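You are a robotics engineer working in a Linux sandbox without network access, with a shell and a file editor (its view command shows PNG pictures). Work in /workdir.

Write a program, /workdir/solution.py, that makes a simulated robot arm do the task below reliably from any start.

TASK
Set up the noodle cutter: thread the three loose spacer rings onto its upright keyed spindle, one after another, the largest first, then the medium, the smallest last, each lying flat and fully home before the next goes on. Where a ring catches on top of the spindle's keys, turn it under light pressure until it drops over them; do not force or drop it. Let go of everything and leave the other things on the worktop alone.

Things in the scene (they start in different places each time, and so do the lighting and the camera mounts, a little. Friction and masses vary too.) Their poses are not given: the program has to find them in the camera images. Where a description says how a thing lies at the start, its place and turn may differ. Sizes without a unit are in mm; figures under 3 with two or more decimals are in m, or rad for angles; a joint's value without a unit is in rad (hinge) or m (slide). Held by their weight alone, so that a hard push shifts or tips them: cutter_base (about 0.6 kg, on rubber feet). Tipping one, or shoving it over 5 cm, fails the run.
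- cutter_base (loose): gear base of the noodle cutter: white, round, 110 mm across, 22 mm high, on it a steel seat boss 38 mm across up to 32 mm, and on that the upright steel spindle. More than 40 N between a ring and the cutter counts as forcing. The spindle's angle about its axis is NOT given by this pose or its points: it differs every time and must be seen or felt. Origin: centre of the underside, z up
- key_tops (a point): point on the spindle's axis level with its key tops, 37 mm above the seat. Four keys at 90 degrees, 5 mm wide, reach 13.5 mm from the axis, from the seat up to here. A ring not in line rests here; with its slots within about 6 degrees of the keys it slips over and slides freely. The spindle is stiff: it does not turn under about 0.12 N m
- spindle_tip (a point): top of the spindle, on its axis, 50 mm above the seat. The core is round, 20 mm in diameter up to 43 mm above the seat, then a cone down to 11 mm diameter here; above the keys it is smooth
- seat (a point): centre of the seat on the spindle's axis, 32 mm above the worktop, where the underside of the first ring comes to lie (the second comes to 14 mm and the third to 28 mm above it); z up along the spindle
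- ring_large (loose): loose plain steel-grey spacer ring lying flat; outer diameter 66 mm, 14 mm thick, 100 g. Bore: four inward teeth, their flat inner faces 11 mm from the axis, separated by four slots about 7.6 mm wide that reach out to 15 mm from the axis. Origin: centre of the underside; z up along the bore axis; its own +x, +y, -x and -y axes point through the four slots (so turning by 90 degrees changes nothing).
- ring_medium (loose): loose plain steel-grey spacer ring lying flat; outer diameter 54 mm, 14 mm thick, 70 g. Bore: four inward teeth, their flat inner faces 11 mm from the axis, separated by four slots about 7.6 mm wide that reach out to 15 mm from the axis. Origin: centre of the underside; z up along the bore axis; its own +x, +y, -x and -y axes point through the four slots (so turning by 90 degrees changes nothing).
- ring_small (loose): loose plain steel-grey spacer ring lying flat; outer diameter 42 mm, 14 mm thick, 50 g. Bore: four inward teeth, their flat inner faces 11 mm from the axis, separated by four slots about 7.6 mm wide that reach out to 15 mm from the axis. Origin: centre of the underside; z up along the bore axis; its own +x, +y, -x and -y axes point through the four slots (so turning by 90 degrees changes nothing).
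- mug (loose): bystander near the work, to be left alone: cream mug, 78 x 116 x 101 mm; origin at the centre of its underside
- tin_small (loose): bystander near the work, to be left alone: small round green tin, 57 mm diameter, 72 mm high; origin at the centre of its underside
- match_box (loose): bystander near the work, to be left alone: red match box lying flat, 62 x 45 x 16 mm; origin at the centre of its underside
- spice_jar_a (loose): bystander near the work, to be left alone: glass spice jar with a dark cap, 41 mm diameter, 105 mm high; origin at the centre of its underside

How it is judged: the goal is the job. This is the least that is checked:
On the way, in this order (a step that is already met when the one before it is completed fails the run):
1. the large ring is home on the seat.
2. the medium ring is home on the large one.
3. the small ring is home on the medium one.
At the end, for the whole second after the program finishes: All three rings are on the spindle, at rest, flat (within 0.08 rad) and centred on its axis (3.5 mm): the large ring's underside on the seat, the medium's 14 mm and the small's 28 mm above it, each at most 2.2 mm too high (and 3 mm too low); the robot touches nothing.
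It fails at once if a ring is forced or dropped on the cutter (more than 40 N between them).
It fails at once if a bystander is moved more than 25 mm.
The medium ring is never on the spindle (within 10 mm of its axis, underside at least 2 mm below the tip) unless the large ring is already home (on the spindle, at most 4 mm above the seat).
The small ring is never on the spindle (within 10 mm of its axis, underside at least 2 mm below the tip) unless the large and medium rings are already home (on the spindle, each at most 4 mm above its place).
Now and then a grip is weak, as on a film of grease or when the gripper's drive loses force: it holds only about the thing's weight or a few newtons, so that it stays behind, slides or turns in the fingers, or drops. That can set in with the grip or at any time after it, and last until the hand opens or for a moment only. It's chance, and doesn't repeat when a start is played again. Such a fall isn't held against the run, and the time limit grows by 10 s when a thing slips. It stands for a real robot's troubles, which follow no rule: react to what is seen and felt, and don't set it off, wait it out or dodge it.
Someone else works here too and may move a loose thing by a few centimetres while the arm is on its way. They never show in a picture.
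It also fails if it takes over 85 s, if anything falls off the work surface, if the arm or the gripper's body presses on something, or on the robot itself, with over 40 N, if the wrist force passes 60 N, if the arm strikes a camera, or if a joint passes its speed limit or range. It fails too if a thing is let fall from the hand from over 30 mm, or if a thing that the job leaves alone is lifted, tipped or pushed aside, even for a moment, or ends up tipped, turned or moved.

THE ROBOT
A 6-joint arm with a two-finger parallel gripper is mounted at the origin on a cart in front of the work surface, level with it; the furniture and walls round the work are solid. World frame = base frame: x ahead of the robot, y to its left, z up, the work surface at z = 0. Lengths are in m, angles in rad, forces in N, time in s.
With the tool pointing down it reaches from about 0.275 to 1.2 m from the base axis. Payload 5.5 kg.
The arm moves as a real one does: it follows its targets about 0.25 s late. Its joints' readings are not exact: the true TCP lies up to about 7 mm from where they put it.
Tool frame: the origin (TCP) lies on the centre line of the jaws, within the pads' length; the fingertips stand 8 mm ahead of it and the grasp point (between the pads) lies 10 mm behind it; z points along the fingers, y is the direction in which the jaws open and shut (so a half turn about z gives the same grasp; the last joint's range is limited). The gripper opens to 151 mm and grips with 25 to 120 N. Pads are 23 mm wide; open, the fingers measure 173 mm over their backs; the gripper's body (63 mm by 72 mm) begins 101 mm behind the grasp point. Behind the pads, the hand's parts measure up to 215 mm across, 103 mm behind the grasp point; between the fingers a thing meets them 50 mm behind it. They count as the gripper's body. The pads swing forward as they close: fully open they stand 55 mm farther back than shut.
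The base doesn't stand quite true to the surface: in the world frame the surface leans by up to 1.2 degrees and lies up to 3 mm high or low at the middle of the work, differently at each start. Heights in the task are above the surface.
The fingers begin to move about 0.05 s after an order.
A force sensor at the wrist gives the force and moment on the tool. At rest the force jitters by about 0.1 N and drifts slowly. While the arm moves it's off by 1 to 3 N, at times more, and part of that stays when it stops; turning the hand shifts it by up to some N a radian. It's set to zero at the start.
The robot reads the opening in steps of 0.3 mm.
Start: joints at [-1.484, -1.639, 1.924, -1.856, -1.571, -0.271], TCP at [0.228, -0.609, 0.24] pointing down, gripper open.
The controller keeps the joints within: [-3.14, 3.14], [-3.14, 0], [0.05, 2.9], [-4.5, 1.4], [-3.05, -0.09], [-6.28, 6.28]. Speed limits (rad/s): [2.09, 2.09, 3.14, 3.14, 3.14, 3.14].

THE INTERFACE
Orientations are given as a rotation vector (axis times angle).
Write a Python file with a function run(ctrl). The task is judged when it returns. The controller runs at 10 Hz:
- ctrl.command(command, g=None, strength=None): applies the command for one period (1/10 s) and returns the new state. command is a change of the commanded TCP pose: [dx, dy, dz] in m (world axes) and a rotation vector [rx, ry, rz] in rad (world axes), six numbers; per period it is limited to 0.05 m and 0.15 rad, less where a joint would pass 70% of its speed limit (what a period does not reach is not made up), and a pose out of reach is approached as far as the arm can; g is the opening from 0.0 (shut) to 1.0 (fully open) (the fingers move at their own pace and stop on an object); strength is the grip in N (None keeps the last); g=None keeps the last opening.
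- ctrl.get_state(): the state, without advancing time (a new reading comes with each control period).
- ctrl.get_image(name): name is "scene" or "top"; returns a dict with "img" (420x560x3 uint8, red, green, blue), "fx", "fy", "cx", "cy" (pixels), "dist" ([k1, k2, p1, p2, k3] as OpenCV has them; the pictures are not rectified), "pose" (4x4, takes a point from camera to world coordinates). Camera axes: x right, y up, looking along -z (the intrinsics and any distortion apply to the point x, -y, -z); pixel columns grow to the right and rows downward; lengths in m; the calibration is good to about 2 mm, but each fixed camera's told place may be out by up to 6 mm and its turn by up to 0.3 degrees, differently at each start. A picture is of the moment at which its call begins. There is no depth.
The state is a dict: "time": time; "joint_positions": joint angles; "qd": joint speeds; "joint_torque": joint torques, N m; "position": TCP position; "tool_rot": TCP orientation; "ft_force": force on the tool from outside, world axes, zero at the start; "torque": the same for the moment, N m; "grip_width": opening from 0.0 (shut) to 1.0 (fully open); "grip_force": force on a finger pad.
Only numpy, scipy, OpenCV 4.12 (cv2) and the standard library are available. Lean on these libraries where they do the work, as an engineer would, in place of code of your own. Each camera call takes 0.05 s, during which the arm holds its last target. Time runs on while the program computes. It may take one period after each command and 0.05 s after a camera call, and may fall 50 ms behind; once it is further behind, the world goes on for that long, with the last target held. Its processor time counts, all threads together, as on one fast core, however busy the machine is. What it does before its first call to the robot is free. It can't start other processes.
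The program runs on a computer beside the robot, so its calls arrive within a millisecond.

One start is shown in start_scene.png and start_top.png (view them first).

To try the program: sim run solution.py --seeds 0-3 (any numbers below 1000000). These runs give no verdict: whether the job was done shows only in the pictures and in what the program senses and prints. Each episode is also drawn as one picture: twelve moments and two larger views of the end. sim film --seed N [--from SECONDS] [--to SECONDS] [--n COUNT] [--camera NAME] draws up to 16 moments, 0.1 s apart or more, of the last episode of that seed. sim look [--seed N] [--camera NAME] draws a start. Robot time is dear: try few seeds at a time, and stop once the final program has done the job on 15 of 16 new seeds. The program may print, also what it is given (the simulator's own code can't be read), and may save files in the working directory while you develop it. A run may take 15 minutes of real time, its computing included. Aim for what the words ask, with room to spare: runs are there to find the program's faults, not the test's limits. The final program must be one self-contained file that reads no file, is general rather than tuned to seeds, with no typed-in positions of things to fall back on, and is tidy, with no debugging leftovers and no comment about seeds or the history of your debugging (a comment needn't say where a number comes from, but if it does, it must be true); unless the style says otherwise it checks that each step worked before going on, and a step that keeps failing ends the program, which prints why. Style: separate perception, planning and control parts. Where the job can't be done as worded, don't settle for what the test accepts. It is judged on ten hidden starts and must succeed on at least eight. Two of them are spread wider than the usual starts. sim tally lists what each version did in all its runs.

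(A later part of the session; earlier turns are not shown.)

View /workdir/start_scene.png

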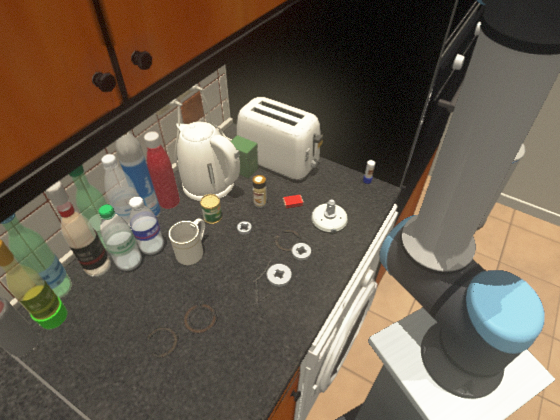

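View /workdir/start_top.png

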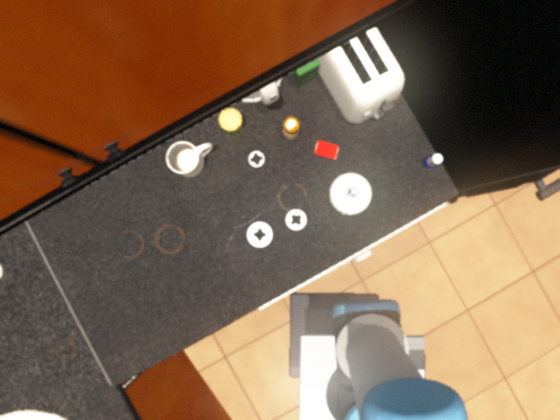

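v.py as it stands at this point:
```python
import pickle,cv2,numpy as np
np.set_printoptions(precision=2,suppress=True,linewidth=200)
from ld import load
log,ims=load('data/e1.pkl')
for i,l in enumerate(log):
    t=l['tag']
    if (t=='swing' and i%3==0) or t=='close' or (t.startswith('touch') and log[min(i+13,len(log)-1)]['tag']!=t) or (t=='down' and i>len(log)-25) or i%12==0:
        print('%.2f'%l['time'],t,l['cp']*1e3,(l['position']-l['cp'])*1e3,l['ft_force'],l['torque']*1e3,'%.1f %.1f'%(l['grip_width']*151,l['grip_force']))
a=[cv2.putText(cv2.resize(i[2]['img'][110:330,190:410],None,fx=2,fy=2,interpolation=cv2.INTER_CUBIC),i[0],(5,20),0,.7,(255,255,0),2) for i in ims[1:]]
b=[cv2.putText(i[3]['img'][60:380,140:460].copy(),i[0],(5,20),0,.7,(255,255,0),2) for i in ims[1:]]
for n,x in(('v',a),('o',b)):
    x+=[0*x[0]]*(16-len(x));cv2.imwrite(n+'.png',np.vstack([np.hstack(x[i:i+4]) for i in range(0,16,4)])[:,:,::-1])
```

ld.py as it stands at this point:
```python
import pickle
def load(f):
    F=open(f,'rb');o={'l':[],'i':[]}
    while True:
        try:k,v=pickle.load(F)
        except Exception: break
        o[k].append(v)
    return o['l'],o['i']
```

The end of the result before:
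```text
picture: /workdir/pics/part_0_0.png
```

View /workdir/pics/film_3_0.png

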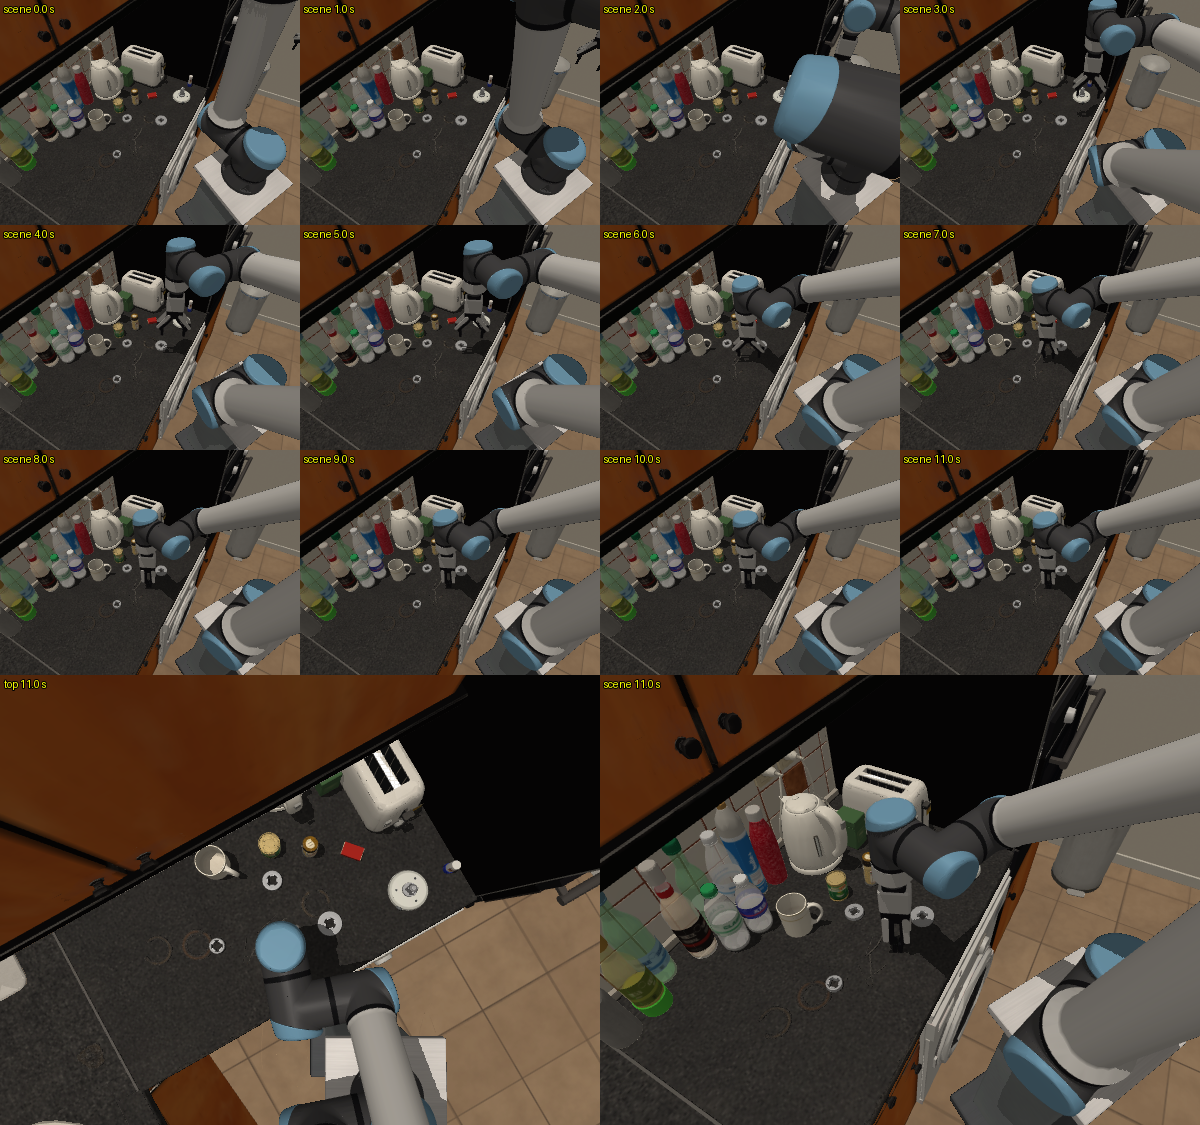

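```bash
cd /workdir; sim run probe2.py --seeds 1; python3 v.py
```

```text
seed 1: ran (50.5 s)
  peaks (forces smoothed over 0.04 s; joint_speed as a share of its limit): {'wrist_N': 21.47, 'joint_speed': 0.35}
seed 1 drawn, picture: /workdir/pics/film_4_1.png
1 run
0.20  [ 227.64 -608.86  240.01] [0.   0.02 0.01] [-0.05 -0.05 -0.12] [1.95 7.69 0.8 ] 150.9 0.0
0.50 swing [ 236.06 -573.84  238.55] [ -6.76 -27.9    1.19] [-0.29 -0.04  0.58] [-176.41   43.16   -0.97] 118.7 0.0
0.80 swing [ 254.65 -489.32  234.53] [-13.48 -64.03   3.6 ] [-0.51 -1.57  0.21] [-143.48   27.09   -1.48] 90.5 0.0
1.10 swing [ 272.72 -386.33  228.49] [-12.84 -79.6    6.14] [-1.57 -0.09 -0.22] [-34.18  -7.27   5.85] 90.5 0.0
1.40 swing [ 291.93 -293.34  220.96] [-13.69 -73.07   7.44] [ 1.21  1.03 -0.61] [58.04 19.89 -3.15] 90.5 0.0
1.70 swing [ 330.62 -225.14  212.45] [-28.03 -55.76   7.4 ] [-1.55 -0.24 -0.62] [84.73 69.58  3.22] 90.5 0.0
2.00 swing [ 368.73 -155.04  203.5 ] [-27.72 -56.94   7.22] [ 0.25  0.44 -0.63] [-16.9  -36.03   3.06] 90.5 0.0
2.30 swing [392.01 -79.54 194.64] [-17.1  -60.39   7.05] [1.87 0.76 0.35] [  1.68 -63.05 -10.12] 90.5 0.0
2.60 swing [399.95  -6.45 186.4 ] [ -5.2  -58.4    6.59] [-0.25  1.41  0.64] [ 29.63 -68.28   6.78] 90.5 0.0
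2.90 swing [395.95  56.75 179.3 ] [  4.02 -50.58   5.69] [-0.46  1.06  0.06] [ 55.88 -52.46  -4.89] 90.5 0.0
3.20 swing [386.2  104.15 173.88] [  8.33 -38.21   4.38] [ 1.68  0.52 -1.42] [ 77.67 -42.43   5.7 ] 90.5 0.0
3.50 swing [377.73 131.61 170.66] [  7.12 -22.6    2.66] [-0.17  0.94 -0.84] [99.67 -6.64 11.72] 90.5 0.0
3.80 swing [375.75 137.16 170.  ] [ 2.02 -5.69  0.68] [ 0.61  0.96 -0.36] [102.11  17.55   7.56] 90.5 0.0
4.10 swing [375.75 137.16 170.  ] [ 0.23 -0.65  0.08] [-0.05  0.65 -0.37] [ 28.28 -20.29   7.58] 90.5 0.0
4.40 swing [375.75 137.16 170.  ] [ 0.01 -0.05  0.01] [ 0.    0.49 -0.14] [37.65 -7.37  7.21] 90.5 0.0
5.10 m [385.86 188.38 124.13] [ -6.11 -35.08  31.49] [0.21 0.17 0.83] [-127.95   12.79   16.44] 90.5 0.0
6.30 m [400. 260.  60.] [-0.03 -0.17  0.14] [-0.12  0.41 -0.11] [ 36.18 -15.8    1.11] 90.5 0.0
7.60 m [400.  260.   28.9] [ 0.08  0.02 11.02] [ 0.2   0.48 -0.09] [ 23.13 -26.33   1.32] 67.9 0.0
8.80 m [400. 260.  12.] [-0.01 -0.    0.05] [-0.08  0.39  0.16] [ 24.74 -13.48  -2.4 ] 67.9 0.0
10.00 touch0.45 [400.  260.   10.4] [-0.   -0.    0.47] [-0.06  0.43  0.19] [ 23.22 -10.65   1.78] 67.9 0.0
11.20 touch0.45 [400. 260.   8.] [-0.01  0.    0.48] [0.5  0.4  0.26] [ 26.92 -22.26  18.58] 67.9 0.0
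12.10 touch0.45 [400.  260.    6.2] [-0.02  0.01  0.48] [ 0.65  0.12 -0.17] [ 21.98 -18.41   3.89] 67.9 0.0
12.20 touch0.45 [400. 260.   6.] [-0.01  0.    0.47] [ 0.53  0.18 -0.02] [ 29.18 -18.57   7.67] 67.9 0.0
12.30 touch0.45 [400.  260.    5.8] [0.01 0.01 0.49] [0.52 0.18 0.27] [ 24.08 -25.16   3.73] 67.9 0.0
12.40 touch0.45 [400.  260.    5.6] [-0.02 -0.    0.47] [ 0.47 -0.13  0.31] [ 29.25 -17.9    4.27] 67.9 0.0
12.50 touch0.45 [400.  260.    5.4] [0.06 0.02 0.58] [-2.65 -0.24  7.84] [-338.45 1388.37  -61.14] 67.9 3.7
12.60 touch0.45 [400.  260.    5.4] [0.08 0.02 0.51] [-5.97 -0.76 15.21] [-730.98 2896.96 -152.07] 67.9 7.3
12.70 touch0.45 [400.  260.    5.7] [0.11 0.05 0.18] [-7.79 -1.   18.89] [-947.37 3702.86 -194.01] 67.9 9.1
12.80 touch0.45 [400.  260.    5.7] [0.12 0.03 0.19] [-6.85 -0.91 16.62] [-857.74 3306.47 -171.72] 67.9 8.0
12.90 touch0.45 [400.  260.    5.7] [0.09 0.05 0.21] [-5.86 -0.68 14.46] [-741.74 2851.07 -140.6 ] 67.9 6.9
13.00 touch0.45 [400.  260.    5.7] [0.08 0.03 0.23] [-5.37 -0.81 13.2 ] [-672.67 2603.71 -129.86] 67.9 6.3
13.10 touch0.45 [400.  260.    5.7] [0.07 0.04 0.21] [-5.02 -0.74 12.61] [-630.01 2469.91 -118.03] 67.9 6.1
13.20 touch0.45 [400.  260.    5.7] [0.08 0.04 0.23] [-4.97 -0.74 12.33] [-609.63 2402.13 -127.15] 67.9 5.9
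13.40 touch0.45 [400.  260.    5.7] [0.08 0.02 0.23] [-4.85 -0.63 12.16] [-600.58 2357.11 -125.26] 67.9 5.8
13.70 m [400. 260.  35.] [ -0.1   -0.02 -19.95] [ 0.14  0.12 -1.42] [ 35.45 -15.83  -2.75] 67.9 0.0
14.90 m [400. 260.   2.] [-0.03 -0.01  3.03] [ 0.25  0.4  -0.13] [28.88 -9.12  4.86] 105.6 0.0
16.10 touch0.70 [400.  260.    1.4] [ 0.01 -0.    0.41] [ 0.01 -0.02  0.12] [ 30.79 -14.58   1.63] 105.6 0.0
17.30 touch0.70 [400. 260.  -1.] [-0.01  0.01  0.48] [-0.19  0.34  0.2 ] [ 18.93 -19.79   6.88] 105.6 0.0
18.50 touch0.70 [400.  260.   -3.4] [-0.01  0.    0.48] [-0.18  0.29  0.5 ] [ 12.3  -17.42   3.81] 105.6 0.0
19.70 touch0.70 [400.  260.   -5.8] [-0.01  0.02  0.48] [ 0.1  -0.27  0.29] [ 22.33 -21.47  -7.48] 105.6 0.0
19.90 touch0.70 [400.  260.   -6.2] [ 0.02 -0.02  0.49] [ 0.13 -0.12 -0.07] [ 21.95 -21.35  10.53] 105.6 0.0
20.00 touch0.70 [400.  260.   -6.4] [-0.    0.01  0.49] [ 0.15 -0.08  0.11] [ 25.93 -18.5   -7.64] 105.6 0.0
20.10 touch0.70 [400.  260.   -6.6] [-0.01  0.01  0.48] [ 0.06 -0.07 -0.2 ] [ 22.46 -20.57  -0.04] 105.6 0.0
20.20 touch0.70 [400.  260.   -6.8] [-0.    0.01  0.48] [0.13 0.11 0.26] [ 22.37 -22.22  -2.45] 105.6 0.0
20.30 touch0.70 [400. 260.  -7.] [0.02 0.01 0.52] [-1.35 -0.19  3.8 ] [-177.21  686.75  -56.5 ] 105.6 2.0
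20.40 touch0.70 [400. 260.  -7.] [0.07 0.01 0.44] [-4.62 -0.55 11.43] [-607.93 2249.93 -183.46] 105.6 5.8
20.50 touch0.70 [400.  260.   -6.7] [0.06 0.01 0.08] [-6.29 -0.63 15.29] [-858.89 3075.53 -258.39] 105.6 7.6
20.60 touch0.70 [400.  260.   -6.7] [0.05 0.01 0.1 ] [-5.62 -0.56 13.09] [-759.69 2687.18 -222.22] 105.6 6.6
20.70 touch0.70 [400.  260.   -6.7] [0.05 0.01 0.13] [-4.48 -0.58 11.05] [-629.84 2230.93 -181.25] 105.6 5.5
20.80 touch0.70 [400.  260.   -6.7] [0.11 0.01 0.17] [-3.91 -0.63  9.65] [-540.05 1962.19 -164.96] 105.6 4.9
20.90 touch0.70 [400.  260.   -6.7] [0.06 0.02 0.17] [-3.62 -0.7   9.1 ] [-499.17 1828.2  -149.89] 105.6 4.5
21.00 touch0.70 [400.  260.   -6.7] [0.06 0.03 0.16] [-3.6  -0.56  8.87] [-481.79 1775.29 -148.04] 105.6 4.4
21.20 touch0.70 [400.  260.   -6.7] [0.05 0.02 0.15] [-3.41 -0.46  8.63] [-473.13 1726.6  -145.77] 105.6 4.3
22.20 m [400. 260.  16.] [0.06 0.01 6.51] [0.33 0.25 0.08] [ 21.05 -19.8    7.27] 15.1 0.0
23.40 touch0.10 [400.  260.   15.6] [-0.01  0.    0.34] [0.24 0.5  0.45] [ 25.34 -18.68   3.37] 15.1 0.0
24.50 touch0.10 [400.  260.   13.4] [ 0.   -0.    0.49] [0.4  0.63 0.09] [ 23.8  -16.71  13.91] 15.1 0.0
24.60 touch0.10 [400.  260.   13.2] [-0.02 -0.    0.47] [0.16 0.58 0.1 ] [ 30.12 -18.27  14.34] 15.1 0.0
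24.70 touch0.10 [400. 260.  13.] [-0.01 -0.01  0.49] [0.29 0.84 0.2 ] [ 19.16 -16.91   5.65] 15.1 0.0
24.80 touch0.10 [400.  260.   12.8] [-0.01 -0.01  0.48] [-0.11  0.62  1.56] [-26.29 160.27  -0.11] 15.1 0.8
24.90 touch0.10 [400.  260.   12.6] [0.06 0.03 0.61] [-3.72 -0.07  9.32] [-307.44 1721.16  -15.02] 15.1 4.6
25.00 touch0.10 [400.  260.   12.6] [0.12 0.07 0.56] [-6.95 -0.86 16.64] [-615.27 3170.02  -32.43] 15.1 8.2
25.10 touch0.10 [400.  260.   12.9] [0.18 0.09 0.25] [-8.81 -1.16 20.09] [-802.34 3934.25  -43.39] 15.1 9.9
25.20 touch0.10 [400.  260.   12.9] [0.14 0.09 0.26] [-7.89 -1.03 17.93] [-725.9  3540.59  -40.83] 15.1 8.8
25.30 touch0.10 [400.  260.   12.9] [0.13 0.06 0.28] [-6.92 -0.76 15.84] [-646.14 3118.78  -30.48] 15.1 7.7
25.40 touch0.10 [400.  260.   12.9] [0.12 0.07 0.29] [-6.35 -0.69 14.74] [-587.08 2872.74  -24.69] 15.1 7.2
25.50 touch0.10 [400.  260.   12.9] [0.09 0.07 0.26] [-6.07 -0.7  14.05] [-555.29 2747.22  -22.32] 15.1 6.9
25.60 touch0.10 [400.  260.   12.9] [0.09 0.07 0.28] [-5.87 -0.5  13.87] [-539.39 2682.43  -25.03] 15.1 6.7
25.80 touch0.10 [400.  260.   12.9] [0.1  0.04 0.28] [-5.78 -0.54 13.65] [-529.69 2643.89  -18.48] 15.1 6.6
25.90 m [400.   260.    18.63] [ 0.04  0.03 -5.31] [-0.96  0.42  1.84] [-138.48  564.72    7.56] 15.1 1.0
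27.10 m [432. 141.  60.] [-8.15 34.61 -0.07] [-0.3  -1.09  0.28] [-135.44  -70.66    6.17] 98.1 0.0
28.40 m [432.   141.    43.15] [ 0.09  0.   10.2 ] [ 0.58 -0.22  0.17] [ 12.05 -19.28   7.69] 98.1 0.0
29.60 m [432.   141.     8.93] [-0.02  0.    0.35] [0.52 0.41 0.33] [ 16.29 -24.41   5.34] 98.1 0.0
30.10 close [432.   141.     8.93] [-0.01  0.02  0.02] [ 0.22  0.34 -0.02] [ 23.53 -31.84   9.13] 91.9 0.0
30.20 close [432.   141.     8.93] [ 0.01 -0.    0.02] [ 0.26  0.31 -0.12] [ 18.45 -41.36   5.52] 75.7 0.0
30.30 close [432.   141.     8.93] [ 0.62 -0.06  0.5 ] [ 0.14  0.65 10.92] [ 52.77 437.05  -4.42] 63.7 40.6
30.40 close [432.   141.     8.93] [ 0.68 -0.05  0.54] [-1.13  0.5   9.61] [-62.27 457.34  -1.2 ] 63.4 40.8
30.50 close [432.   141.     8.93] [ 0.7  -0.05  0.54] [-1.22  0.45  9.73] [-67.37 447.27  -3.7 ] 63.4 40.8
30.60 close [432.   141.     8.93] [ 0.66 -0.06  0.53] [-1.12  0.51  9.63] [-50.36 455.58  -4.95] 63.4 40.8
30.70 close [432.   141.     8.93] [ 0.68 -0.08  0.54] [-1.12  0.52  9.6 ] [-56.54 458.26   4.78] 63.4 40.8
30.80 close [432.   141.     8.93] [ 0.68 -0.06  0.54] [-1.16  0.41  9.68] [-56.76 461.54  -1.71] 63.4 40.8
30.90 close [432.   141.     8.93] [ 0.68 -0.08  0.54] [-1.24  0.37  9.64] [-55.23 459.54  -1.4 ] 63.4 40.8
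31.00 close [432.   141.     8.93] [ 0.7  -0.07  0.55] [-1.08  0.45  9.65] [-55.59 460.28   1.27] 63.4 40.8
31.10 close [432.   141.     8.93] [ 0.7  -0.06  0.55] [-1.06  0.35  9.74] [-56.95 467.31   4.61] 63.4 40.8
31.20 close [432.   141.     8.93] [ 0.68 -0.06  0.54] [-1.11  0.49  9.79] [-58.97 454.87  -1.22] 63.4 40.8
31.30 close [432.   141.     8.93] [ 0.68 -0.06  0.53] [-1.15  0.33  9.7 ] [-50.09 459.45  -5.97] 63.4 40.8
31.40 close [432.   141.     8.93] [ 0.7  -0.06  0.56] [-1.24  0.4   9.64] [-57.59 458.68  -1.71] 63.4 40.8
31.50 close [432.   141.     8.93] [ 0.7  -0.06  0.54] [-1.3   0.37  9.79] [-59.2  462.46   3.93] 63.4 40.8
31.70 close [432.   141.     8.93] [ 0.68 -0.07  0.53] [-1.28  0.37  9.81] [-60.14 459.33  -6.79] 63.4 40.8
32.20 lift [432.   141.   111.77] [  0.98  -0.08 -53.42] [-0.26 -0.3  -1.45] [ 24.75 -23.11   2.5 ] 63.4 42.8
33.50 lift [432. 141. 120.] [-0.11  0.01 -0.09] [-0.27  0.4  -0.96] [24.48 -9.18  7.2 ] 63.4 42.8
34.70 lift [432. 141. 120.] [-0.11  0.01 -0.1 ] [-0.05  0.02 -0.87] [ 28.97 -10.26   0.41] 63.4 42.7
36.00 lift [432. 141. 120.] [-0.11  0.02 -0.09] [-0.67 -0.17 -0.66] [27.24 -2.85 -1.01] 63.4 42.7
37.20 lift [432. 141. 120.] [-0.12  0.01 -0.1 ] [ 0.51  0.67 -1.47] [16.83 -5.38 10.72] 63.4 42.7
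38.50 lift [432. 141. 120.] [-0.12  0.   -0.1 ] [ 0.85  1.01 -1.18] [20.51 -4.67  7.62] 63.4 42.7
39.70 lift [432. 141. 120.] [-0.12  0.   -0.09] [-0.01  1.04 -1.05] [ 13.16 -10.45  15.33] 63.4 42.7
41.00 lift [464.32  98.05 115.75] [-12.34  16.51   1.57] [ 0.76  1.91 -0.28] [37.27  8.33 16.06] 63.4 42.8
42.20 lift [508.  40. 110.] [-2.17  2.84  0.23] [ 0.09 -0.28 -0.54] [-16.96 -36.97   0.68] 63.4 42.8
43.50 lift [508.  40.  92.] [-0.06  0.02  7.2 ] [ 0.75  0.4  -0.8 ] [20.46 -5.86 15.27] 63.4 42.8
44.70 down [508.  40.  91.] [-0.12  0.02  0.36] [ 0.37  0.01 -1.33] [26.81 -3.86  8.6 ] 63.4 42.8
45.90 down [508.   40.   88.6] [-0.13  0.05  0.37] [ 0.3  -0.04 -1.02] [24.18 -9.31 -0.31] 63.4 42.8
46.80 down [508.   40.   86.8] [-0.12  0.04  0.38] [ 0.3  -0.12 -0.91] [13.23 -8.39 -1.39] 63.4 42.8
46.90 down [508.   40.   86.6] [-0.09  0.02  0.41] [ 0.28  0.14 -1.05] [ 13.27 -10.45   5.93] 63.4 42.8
47.00 down [508.   40.   86.4] [-0.11  0.02  0.39] [ 0.22  0.15 -0.74] [12.32 -1.32  7.96] 63.4 42.8
47.10 down [508.   40.   86.2] [-0.11  0.02  0.39] [ 0.28  0.2  -0.93] [ 11.17 -21.79   4.22] 63.4 42.8
47.20 down [508.  40.  86.] [-0.1   0.03  0.41] [ 0.14  0.   -0.71] [ 18.84 -60.87   1.25] 63.4 42.8
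47.30 down [508.   40.   85.8] [-0.07  0.01  0.42] [ 0.22  0.02 -0.76] [  24.53 -103.55   -0.48] 63.4 42.8
47.40 down [508.   40.   85.6] [-0.03  0.02  0.46] [ 0.48  0.1  -0.4 ] [  76.38 -144.51   -0.2 ] 63.4 42.8
47.50 down [508.   40.   85.4] [0.01 0.03 0.48] [ 0.73  0.26 -0.07] [ 133.1  -212.51    7.5 ] 63.4 42.8
47.60 down [508.   40.   85.2] [0.02 0.04 0.48] [0.79 0.45 0.19] [ 206.2  -264.07    9.51] 63.4 42.8
47.70 down [508.  40.  85.] [0.09 0.04 0.55] [0.87 0.73 0.31] [ 302.78 -315.86    7.41] 63.4 42.8
47.80 down [508.   40.   84.8] [0.12 0.06 0.57] [1.18 1.05 0.79] [ 402.59 -375.2    17.86] 63.4 42.8
47.90 down [508.   40.   84.6] [0.15 0.06 0.58] [1.32 1.28 1.2 ] [ 499.67 -436.5    12.78] 63.4 42.9
48.00 down [508.   40.   84.4] [0.22 0.06 0.64] [1.53 1.6  1.88] [ 614.34 -489.93   20.82] 63.4 42.9
48.10 down [508.   40.   84.2] [0.28 0.09 0.7 ] [1.66 1.94 2.15] [ 744.81 -546.09   22.71] 63.4 42.9
48.20 down [508.  40.  84.] [0.3  0.11 0.72] [2.15 2.28 2.41] [ 872.3  -605.02   24.75] 63.4 42.9
48.30 down [508.  40.  84.] [0.35 0.13 0.55] [2.04 2.63 2.83] [ 996.69 -659.61   28.21] 63.4 43.0
48.40 down [508.  40.  84.] [0.38 0.13 0.45] [2.25 2.95 3.23] [1072.37 -698.48   31.58] 63.4 43.0
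48.50 down [508.  40.  84.] [0.42 0.13 0.4 ] [2.27 3.07 3.44] [1106.32 -692.17   34.33] 63.4 43.0
48.60 down [508.  40.  84.] [0.42 0.14 0.36] [2.15 2.92 3.5 ] [1139.64 -696.57   34.46] 63.4 43.0
48.70 down [508.  40.  84.] [0.42 0.14 0.35] [2.15 3.07 3.4 ] [1149.67 -711.47   22.25] 63.4 43.0
48.80 down [508.  40.  84.] [0.42 0.16 0.34] [2.2  3.05 3.47] [1149.67 -704.69   27.98] 63.4 43.0
48.90 down [508.  40.  84.] [0.44 0.15 0.34] [2.16 3.12 3.56] [1154.82 -713.09   30.16] 63.4 43.0
49.00 down [508.  40.  84.] [0.44 0.14 0.35] [2.27 3.02 3.48] [1159.33 -714.12   28.46] 63.4 43.0
49.20 down [508.  40.  84.] [0.44 0.14 0.34] [2.1  2.97 3.48] [1155.84 -715.78   28.15] 63.4 43.0
```

View /workdir/v.png

View /workdir/o.png

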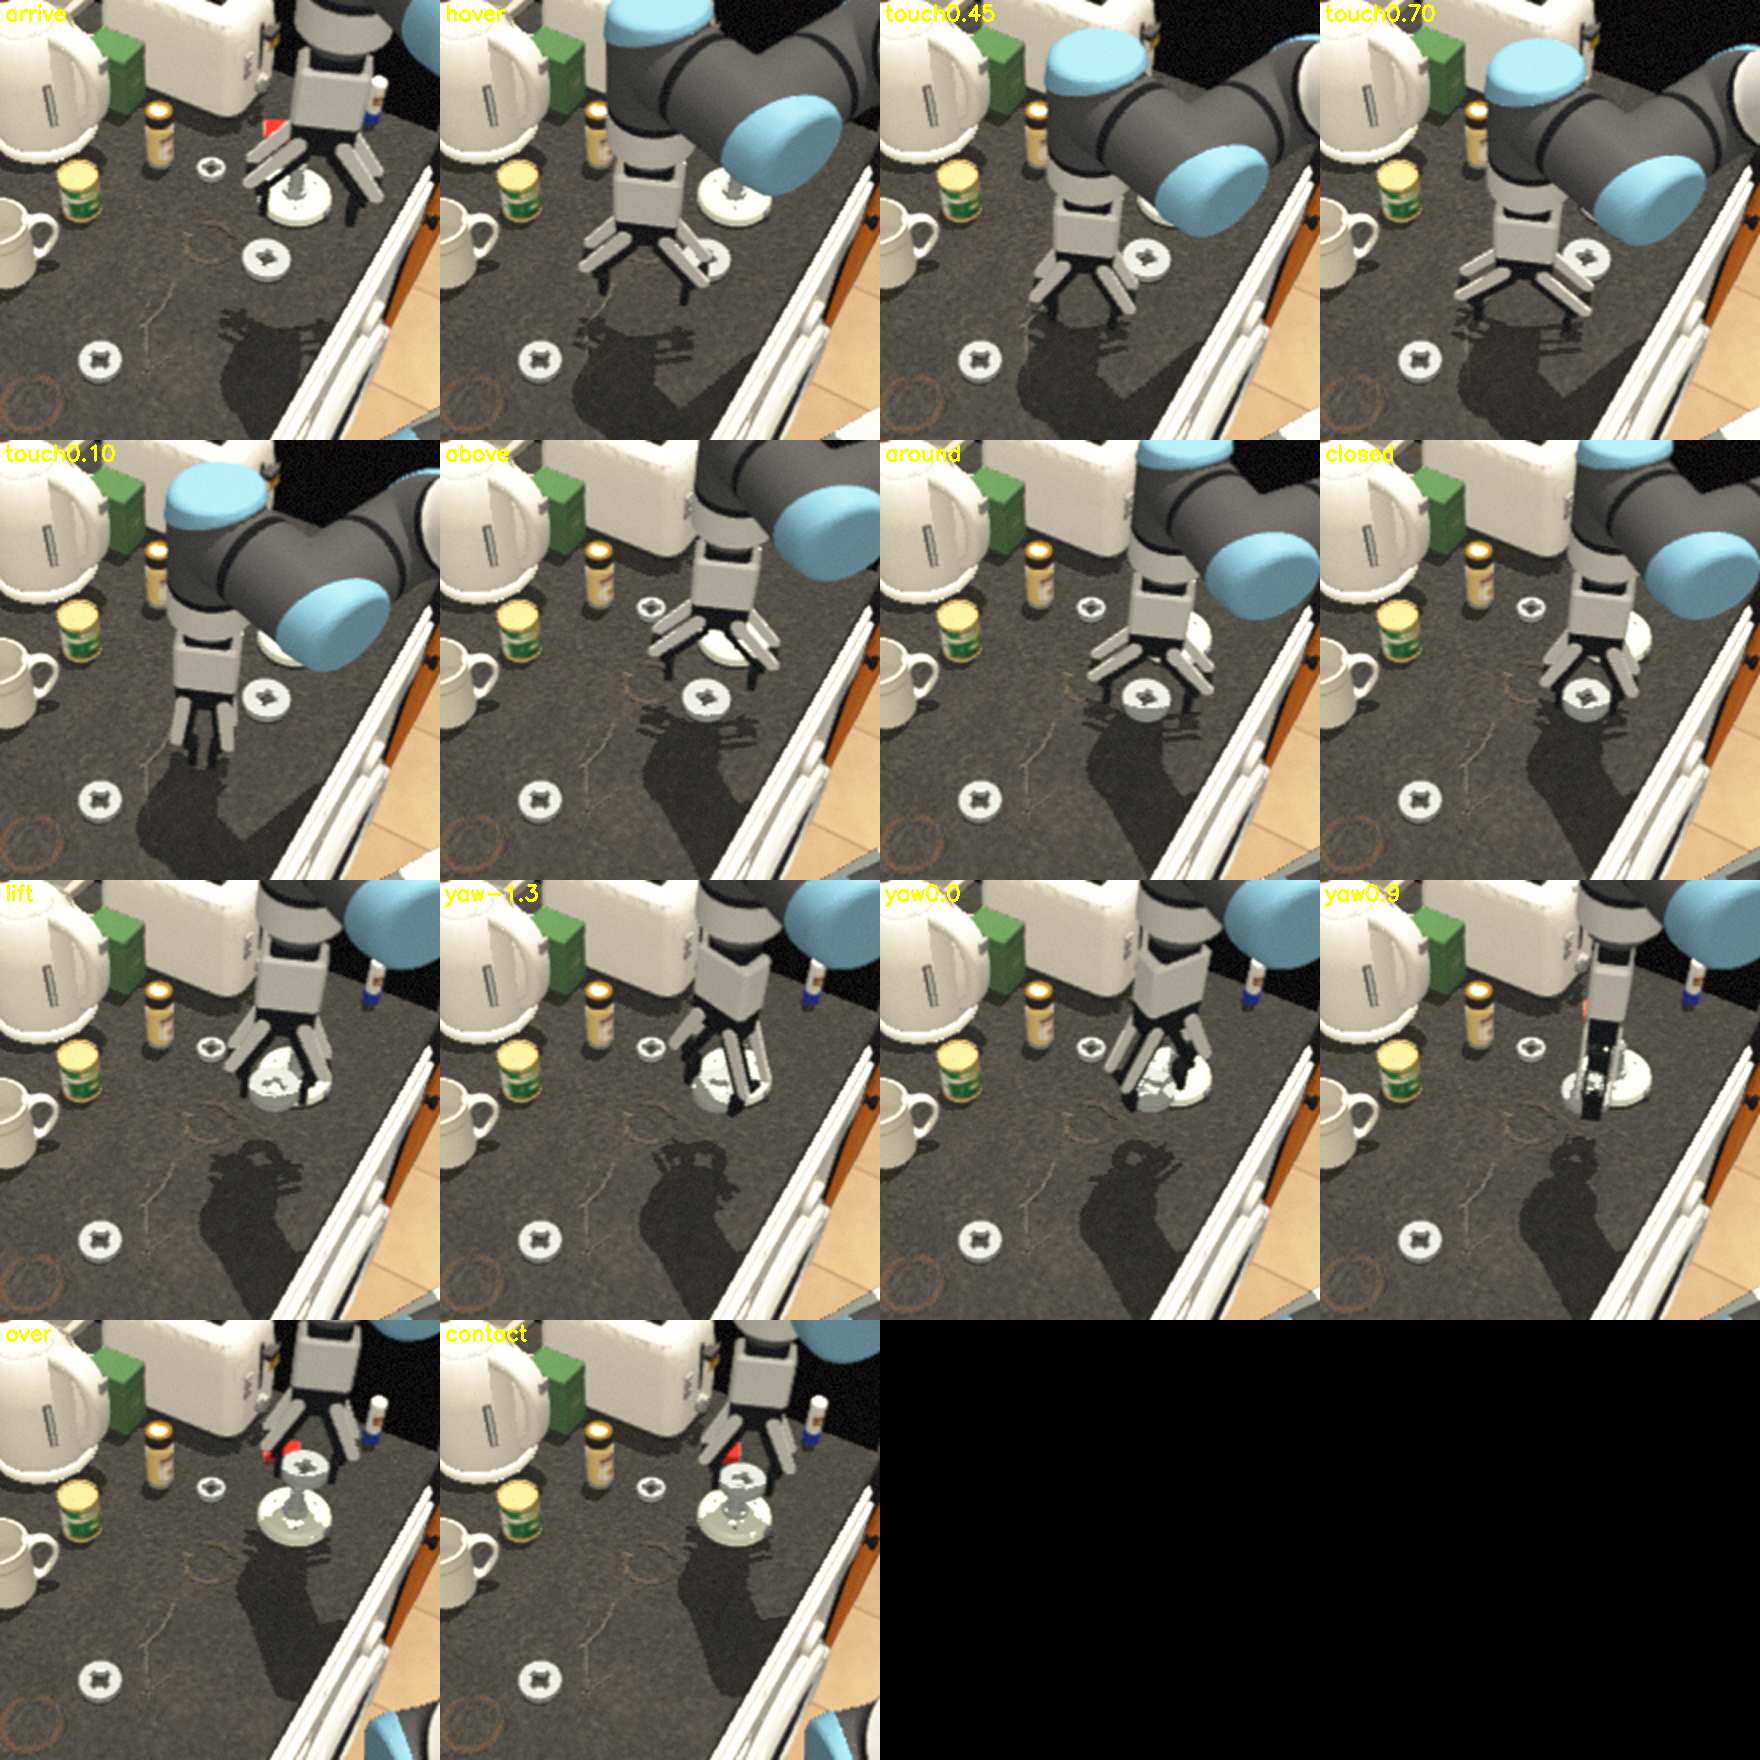

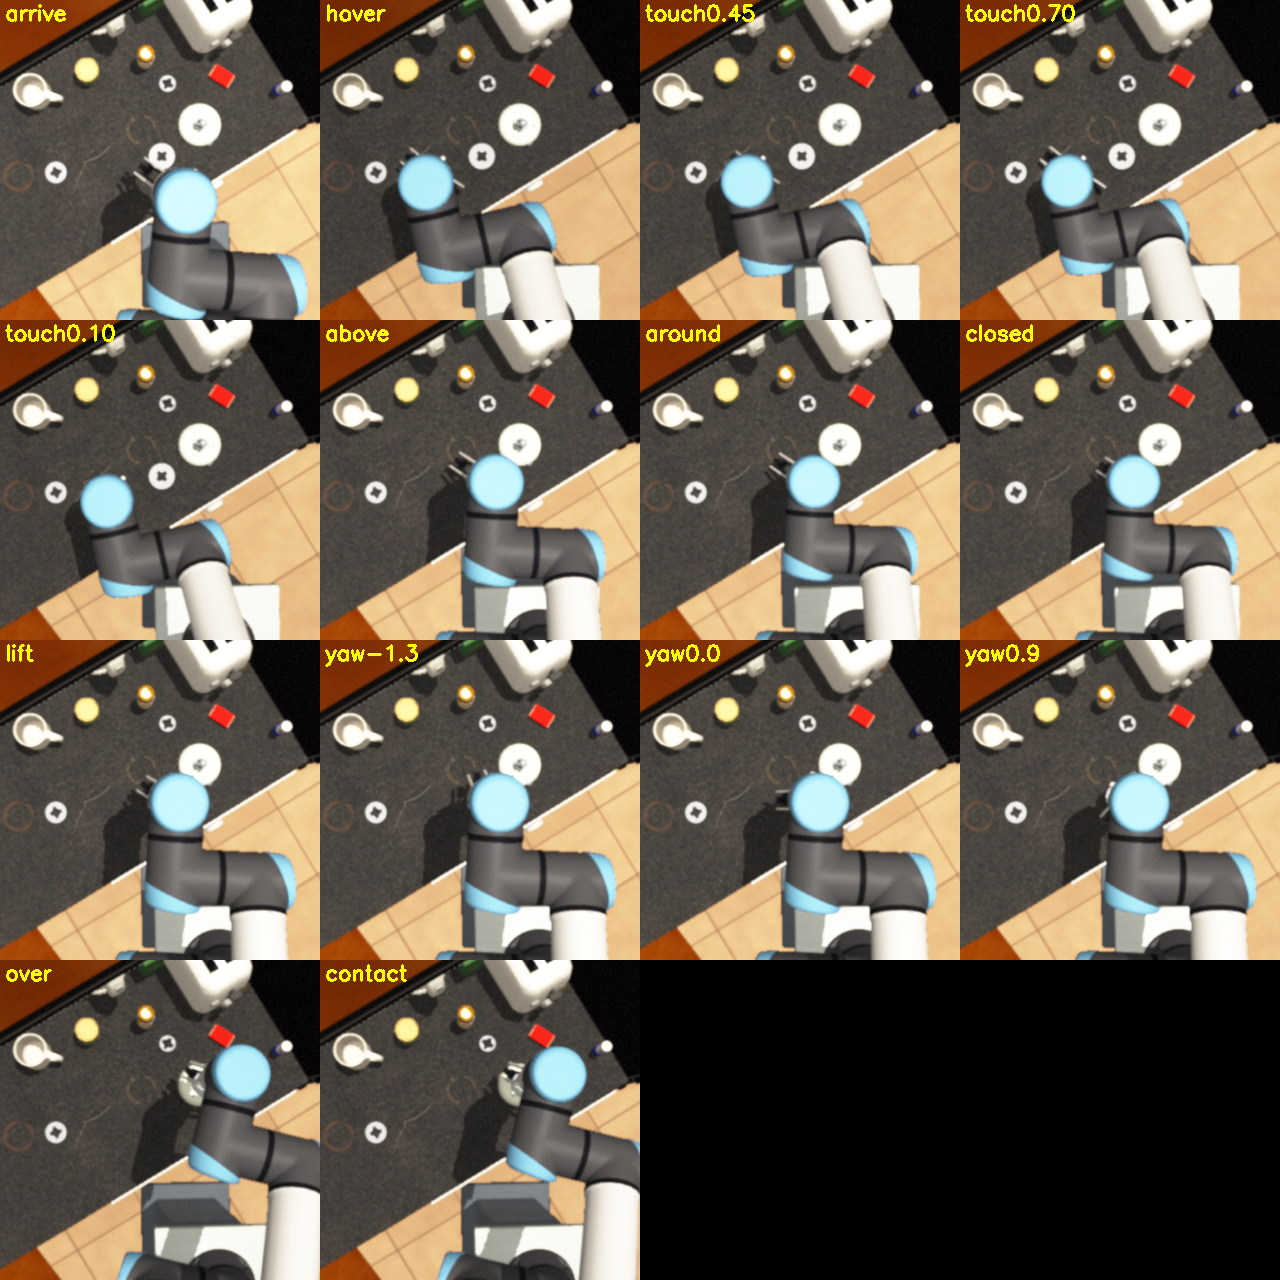

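```bash
cd /workdir; mkdir -p looks; for s in $(seq 20 59); do f=$(sim look --seed $s --camera top | sed 's/picture: //'); cp $f looks/top_$s.png; done; cat > v.py <<'E'
import pickle,cv2,numpy as np,glob
d=pickle.load(open('data/p0.pkl','rb'))
def ray(n,u,v):
    c=d[n][0];K=np.array([[c['fx'],0,c['cx']],[0,c['fy'],c['cy']],[0,0,1]])
    x,y=cv2.undistortPoints(np.array([[[u,v]]],float),K,c['dist'])[0,0]
    r=c['pose'][:3,:3]@[x,-y,-1];return c['pose'][:3,3],r/np.linalg.norm(r)
def plane(n,a,b):
    o,r1=ray(n,*a);_,r2=ray(n,*b);m=np.cross(r1,r2);return m,m@o
N=np.array([.862,.507,0]);T=np.array([-.507,.862,0])
def line(ta,tb,sa,sb):
    m1,d1=plane('top',ta,tb);m2,d2=plane('scene',sa,sb)
    for t in(-.2,.2):
        p=np.linalg.solve([m1,m2,T],[d1,d2,t]);print(p.round(3),round(p@N,3))
def edges(n,col):
    im=np.mean([x['img'] for x in d[n]],0)[:,col];o=(im[:,0]>1.8*im[:,2]+15);i=np.where(~o)[0][0];print(n,col,i,im[i-2:i+26].mean(1).astype(int));return (col,i-.5)
line(edges('top',130),edges('top',240),edges('scene',30),edges('scene',220))
line((130,152),(240,89),(10,202),(200,69))
ref=d['top'][0]['img'][:,:,::-1]
orb=cv2.SIFT_create();
G=lambda i:(255*(cv2.cvtColor(i,6)/255.)**.6).astype('u1')
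acc=[];base=G(ref).astype('f')
for f in sorted(glob.glob('looks/top*')):
    im=cv2.imread(f)
    k1,d1=orb.detectAndCompute(G(ref),None);k2,d2=orb.detectAndCompute(G(im),None)
    m=[a for a,b in cv2.BFMatcher().knnMatch(d2,d1,k=2) if a.distance<.8*b.distance]
    H,_=cv2.estimateAffinePartial2D(np.float32([k2[a.queryIdx].pt for a in m]),np.float32([k1[a.trainIdx].pt for a in m]),ransacReprojThreshold=3)
    acc.append(cv2.warpAffine(im,H,(560,420)))
cv2.imwrite('v.png',cv2.resize(np.max(acc,0)[30:330,100:480]//2+np.mean(acc,0)[30:330,100:480].astype('u1')//2,None,fx=3,fy=3))
E
python3 v.py
```

View /workdir/v.png

```text
top 130 139 [53 33 21 18 16 15 19 25 36 48 54 47 30 16 26 57 87 87 78 73 76 78 77 76
 78 77 77 76]
top 240 73 [ 60  42  28  18  17  15  17  19  28  46  54  52  37  23  22  49  91 138
 207 244 246 234 203 143  80  49  45  46]
scene 30 151 [ 60  44  32  19  23  17  22  20  21  24  19  32  77 104 124 116  55  22
  19  15   9  15   8  16  13  13  10  16]
scene 220 28 [58 37 21 21 13 21 19 30 65 76 65 30 10 10 10 14  9  5 14 12 11  9 10 12
 11 16  9 19]
[0.71  0.186 0.542] 0.706
[0.509 0.531 0.548] 0.708
[0.697 0.178 0.499] 0.691
[0.504 0.528 0.502] 0.702
```

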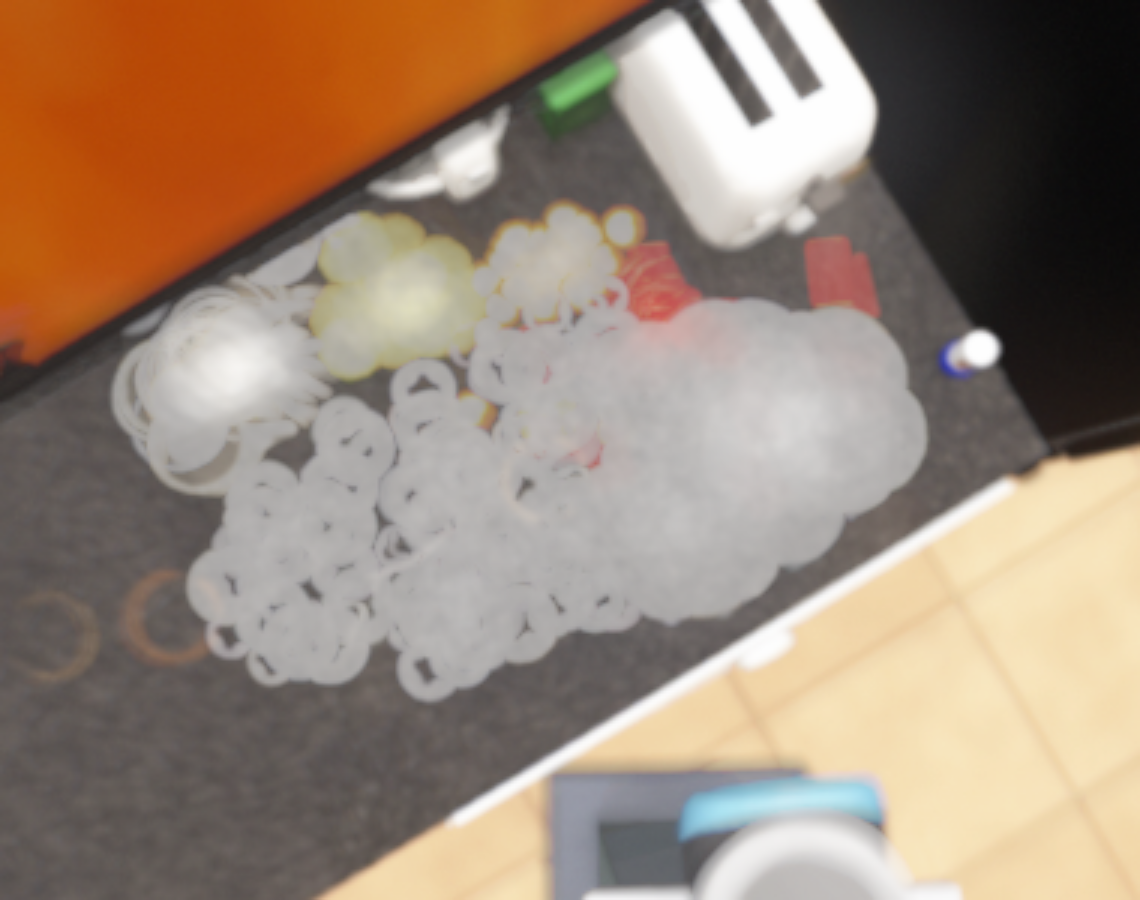

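```bash
cd /workdir; cat > v.py <<'E'
import cv2,numpy as np
from ld import load
from scipy.optimize import least_squares
np.set_printoptions(precision=4,suppress=True,linewidth=200)
log,ims=load('data/e1.pkl')
y=np.array([l['position'][1] for l in log[:46]]);u=np.array([l['cp'][1] for l in log[:46]])
y=np.array([l['position'][2] for l in log]);u=np.array([l['cp'][2] for l in log])
ok=[k for k in range(4,len(y)) if abs(log[k]['time']-log[k-4]['time']-.4)<.01 and log[k]['ft_force'][2]<2]
A=np.array([[y[k-1],y[k-2],u[k],u[k-1],u[k-2]] for k in ok]);c=np.linalg.lstsq(A,y[ok],rcond=None)[0];print(c,np.std(A@c-y[ok]),np.roots([1,-c[0],-c[1]]))
def proj(c,P):
    q=(P-c['pose'][:3,3])@c['pose'][:3,:3];x=q[...,0]/-q[...,2];y=-q[...,1]/-q[...,2];r=1+c['dist'][0]*(x*x+y*y)
    return np.stack([c['fx']*x*r+c['cx'],c['fy']*y*r+c['cy']],-1)
D=[]
for t,s,sc,tp in ims[1:]:
    im=tp['img'].astype(int);m=((im[...,2]-im[...,0]>25)&(im[...,2]>120)).astype('u1')
    n,l,st,ce=cv2.connectedComponentsWithStats(m);p=proj(tp,s['position']+[0,0,.46]);i=np.argmin(np.linalg.norm(ce-p,axis=1)+1e3*(st[:,4]<500))
    D.append((s['position'],ce[i],np.sqrt(st[i,4]/np.pi)));print(t,ce[i]-p,D[-1][2],im[int(p[1]),int(p[0])])
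def f(x):
    return np.concatenate([np.r_[proj(tp,P+x[:3])-c,np.linalg.norm(proj(tp,P+x[:3]+[x[3],0,0])-proj(tp,P+x[:3]-[x[3],0,0]))/2-r] for P,c,r in D])
r=least_squares(f,[0,0,.46,.045]);print(r.x,r.fun.std())
E
python3 v.py
```

```text
[ 0.8608 -0.1971  0.0096  0.311   0.0158] 7.701007328104555e-05 [0.4304+0.109j 0.4304-0.109j]
arrive [-7.1969  0.6201] 32.26256852485548 [213 251 254]
hover [-2.0164  2.3346] 28.22076071320269 [181 238 249]
touch0.45 [-2.0232  2.5891] 26.744014550081626 [191 242 252]
touch0.70 [-2.0206  2.6016] 26.414679072721462 [194 244 252]
touch0.10 [-2.0231  2.5291] 26.939683377854365 [189 243 251]
above [-5.5867  3.366 ] 28.039711462031185 [202 247 253]
around [-5.3262  3.4193] 26.588837079011167 [201 247 253]
closed [-5.3544  3.7474] 26.636680279337916 [199 247 253]
lift [-6.1577  3.261 ] 29.93396615230549 [200 247 253]
yaw-1.3 [-6.1321  3.2187] 29.96053869739811 [201 247 253]
yaw0.0 [-6.0989  3.2222] 29.96053869739811 [200 247 253]
yaw0.9 [-6.1333  3.22  ] 29.955226074127797 [202 247 253]
over [-8.5562  5.0579] 28.88408232379411 [184 239 250]
contact [-8.2956  5.2522] 28.16430784468183 [187 240 251]
[-0.0058  0.0056  0.4202  0.0467] 0.30526489661784756
```

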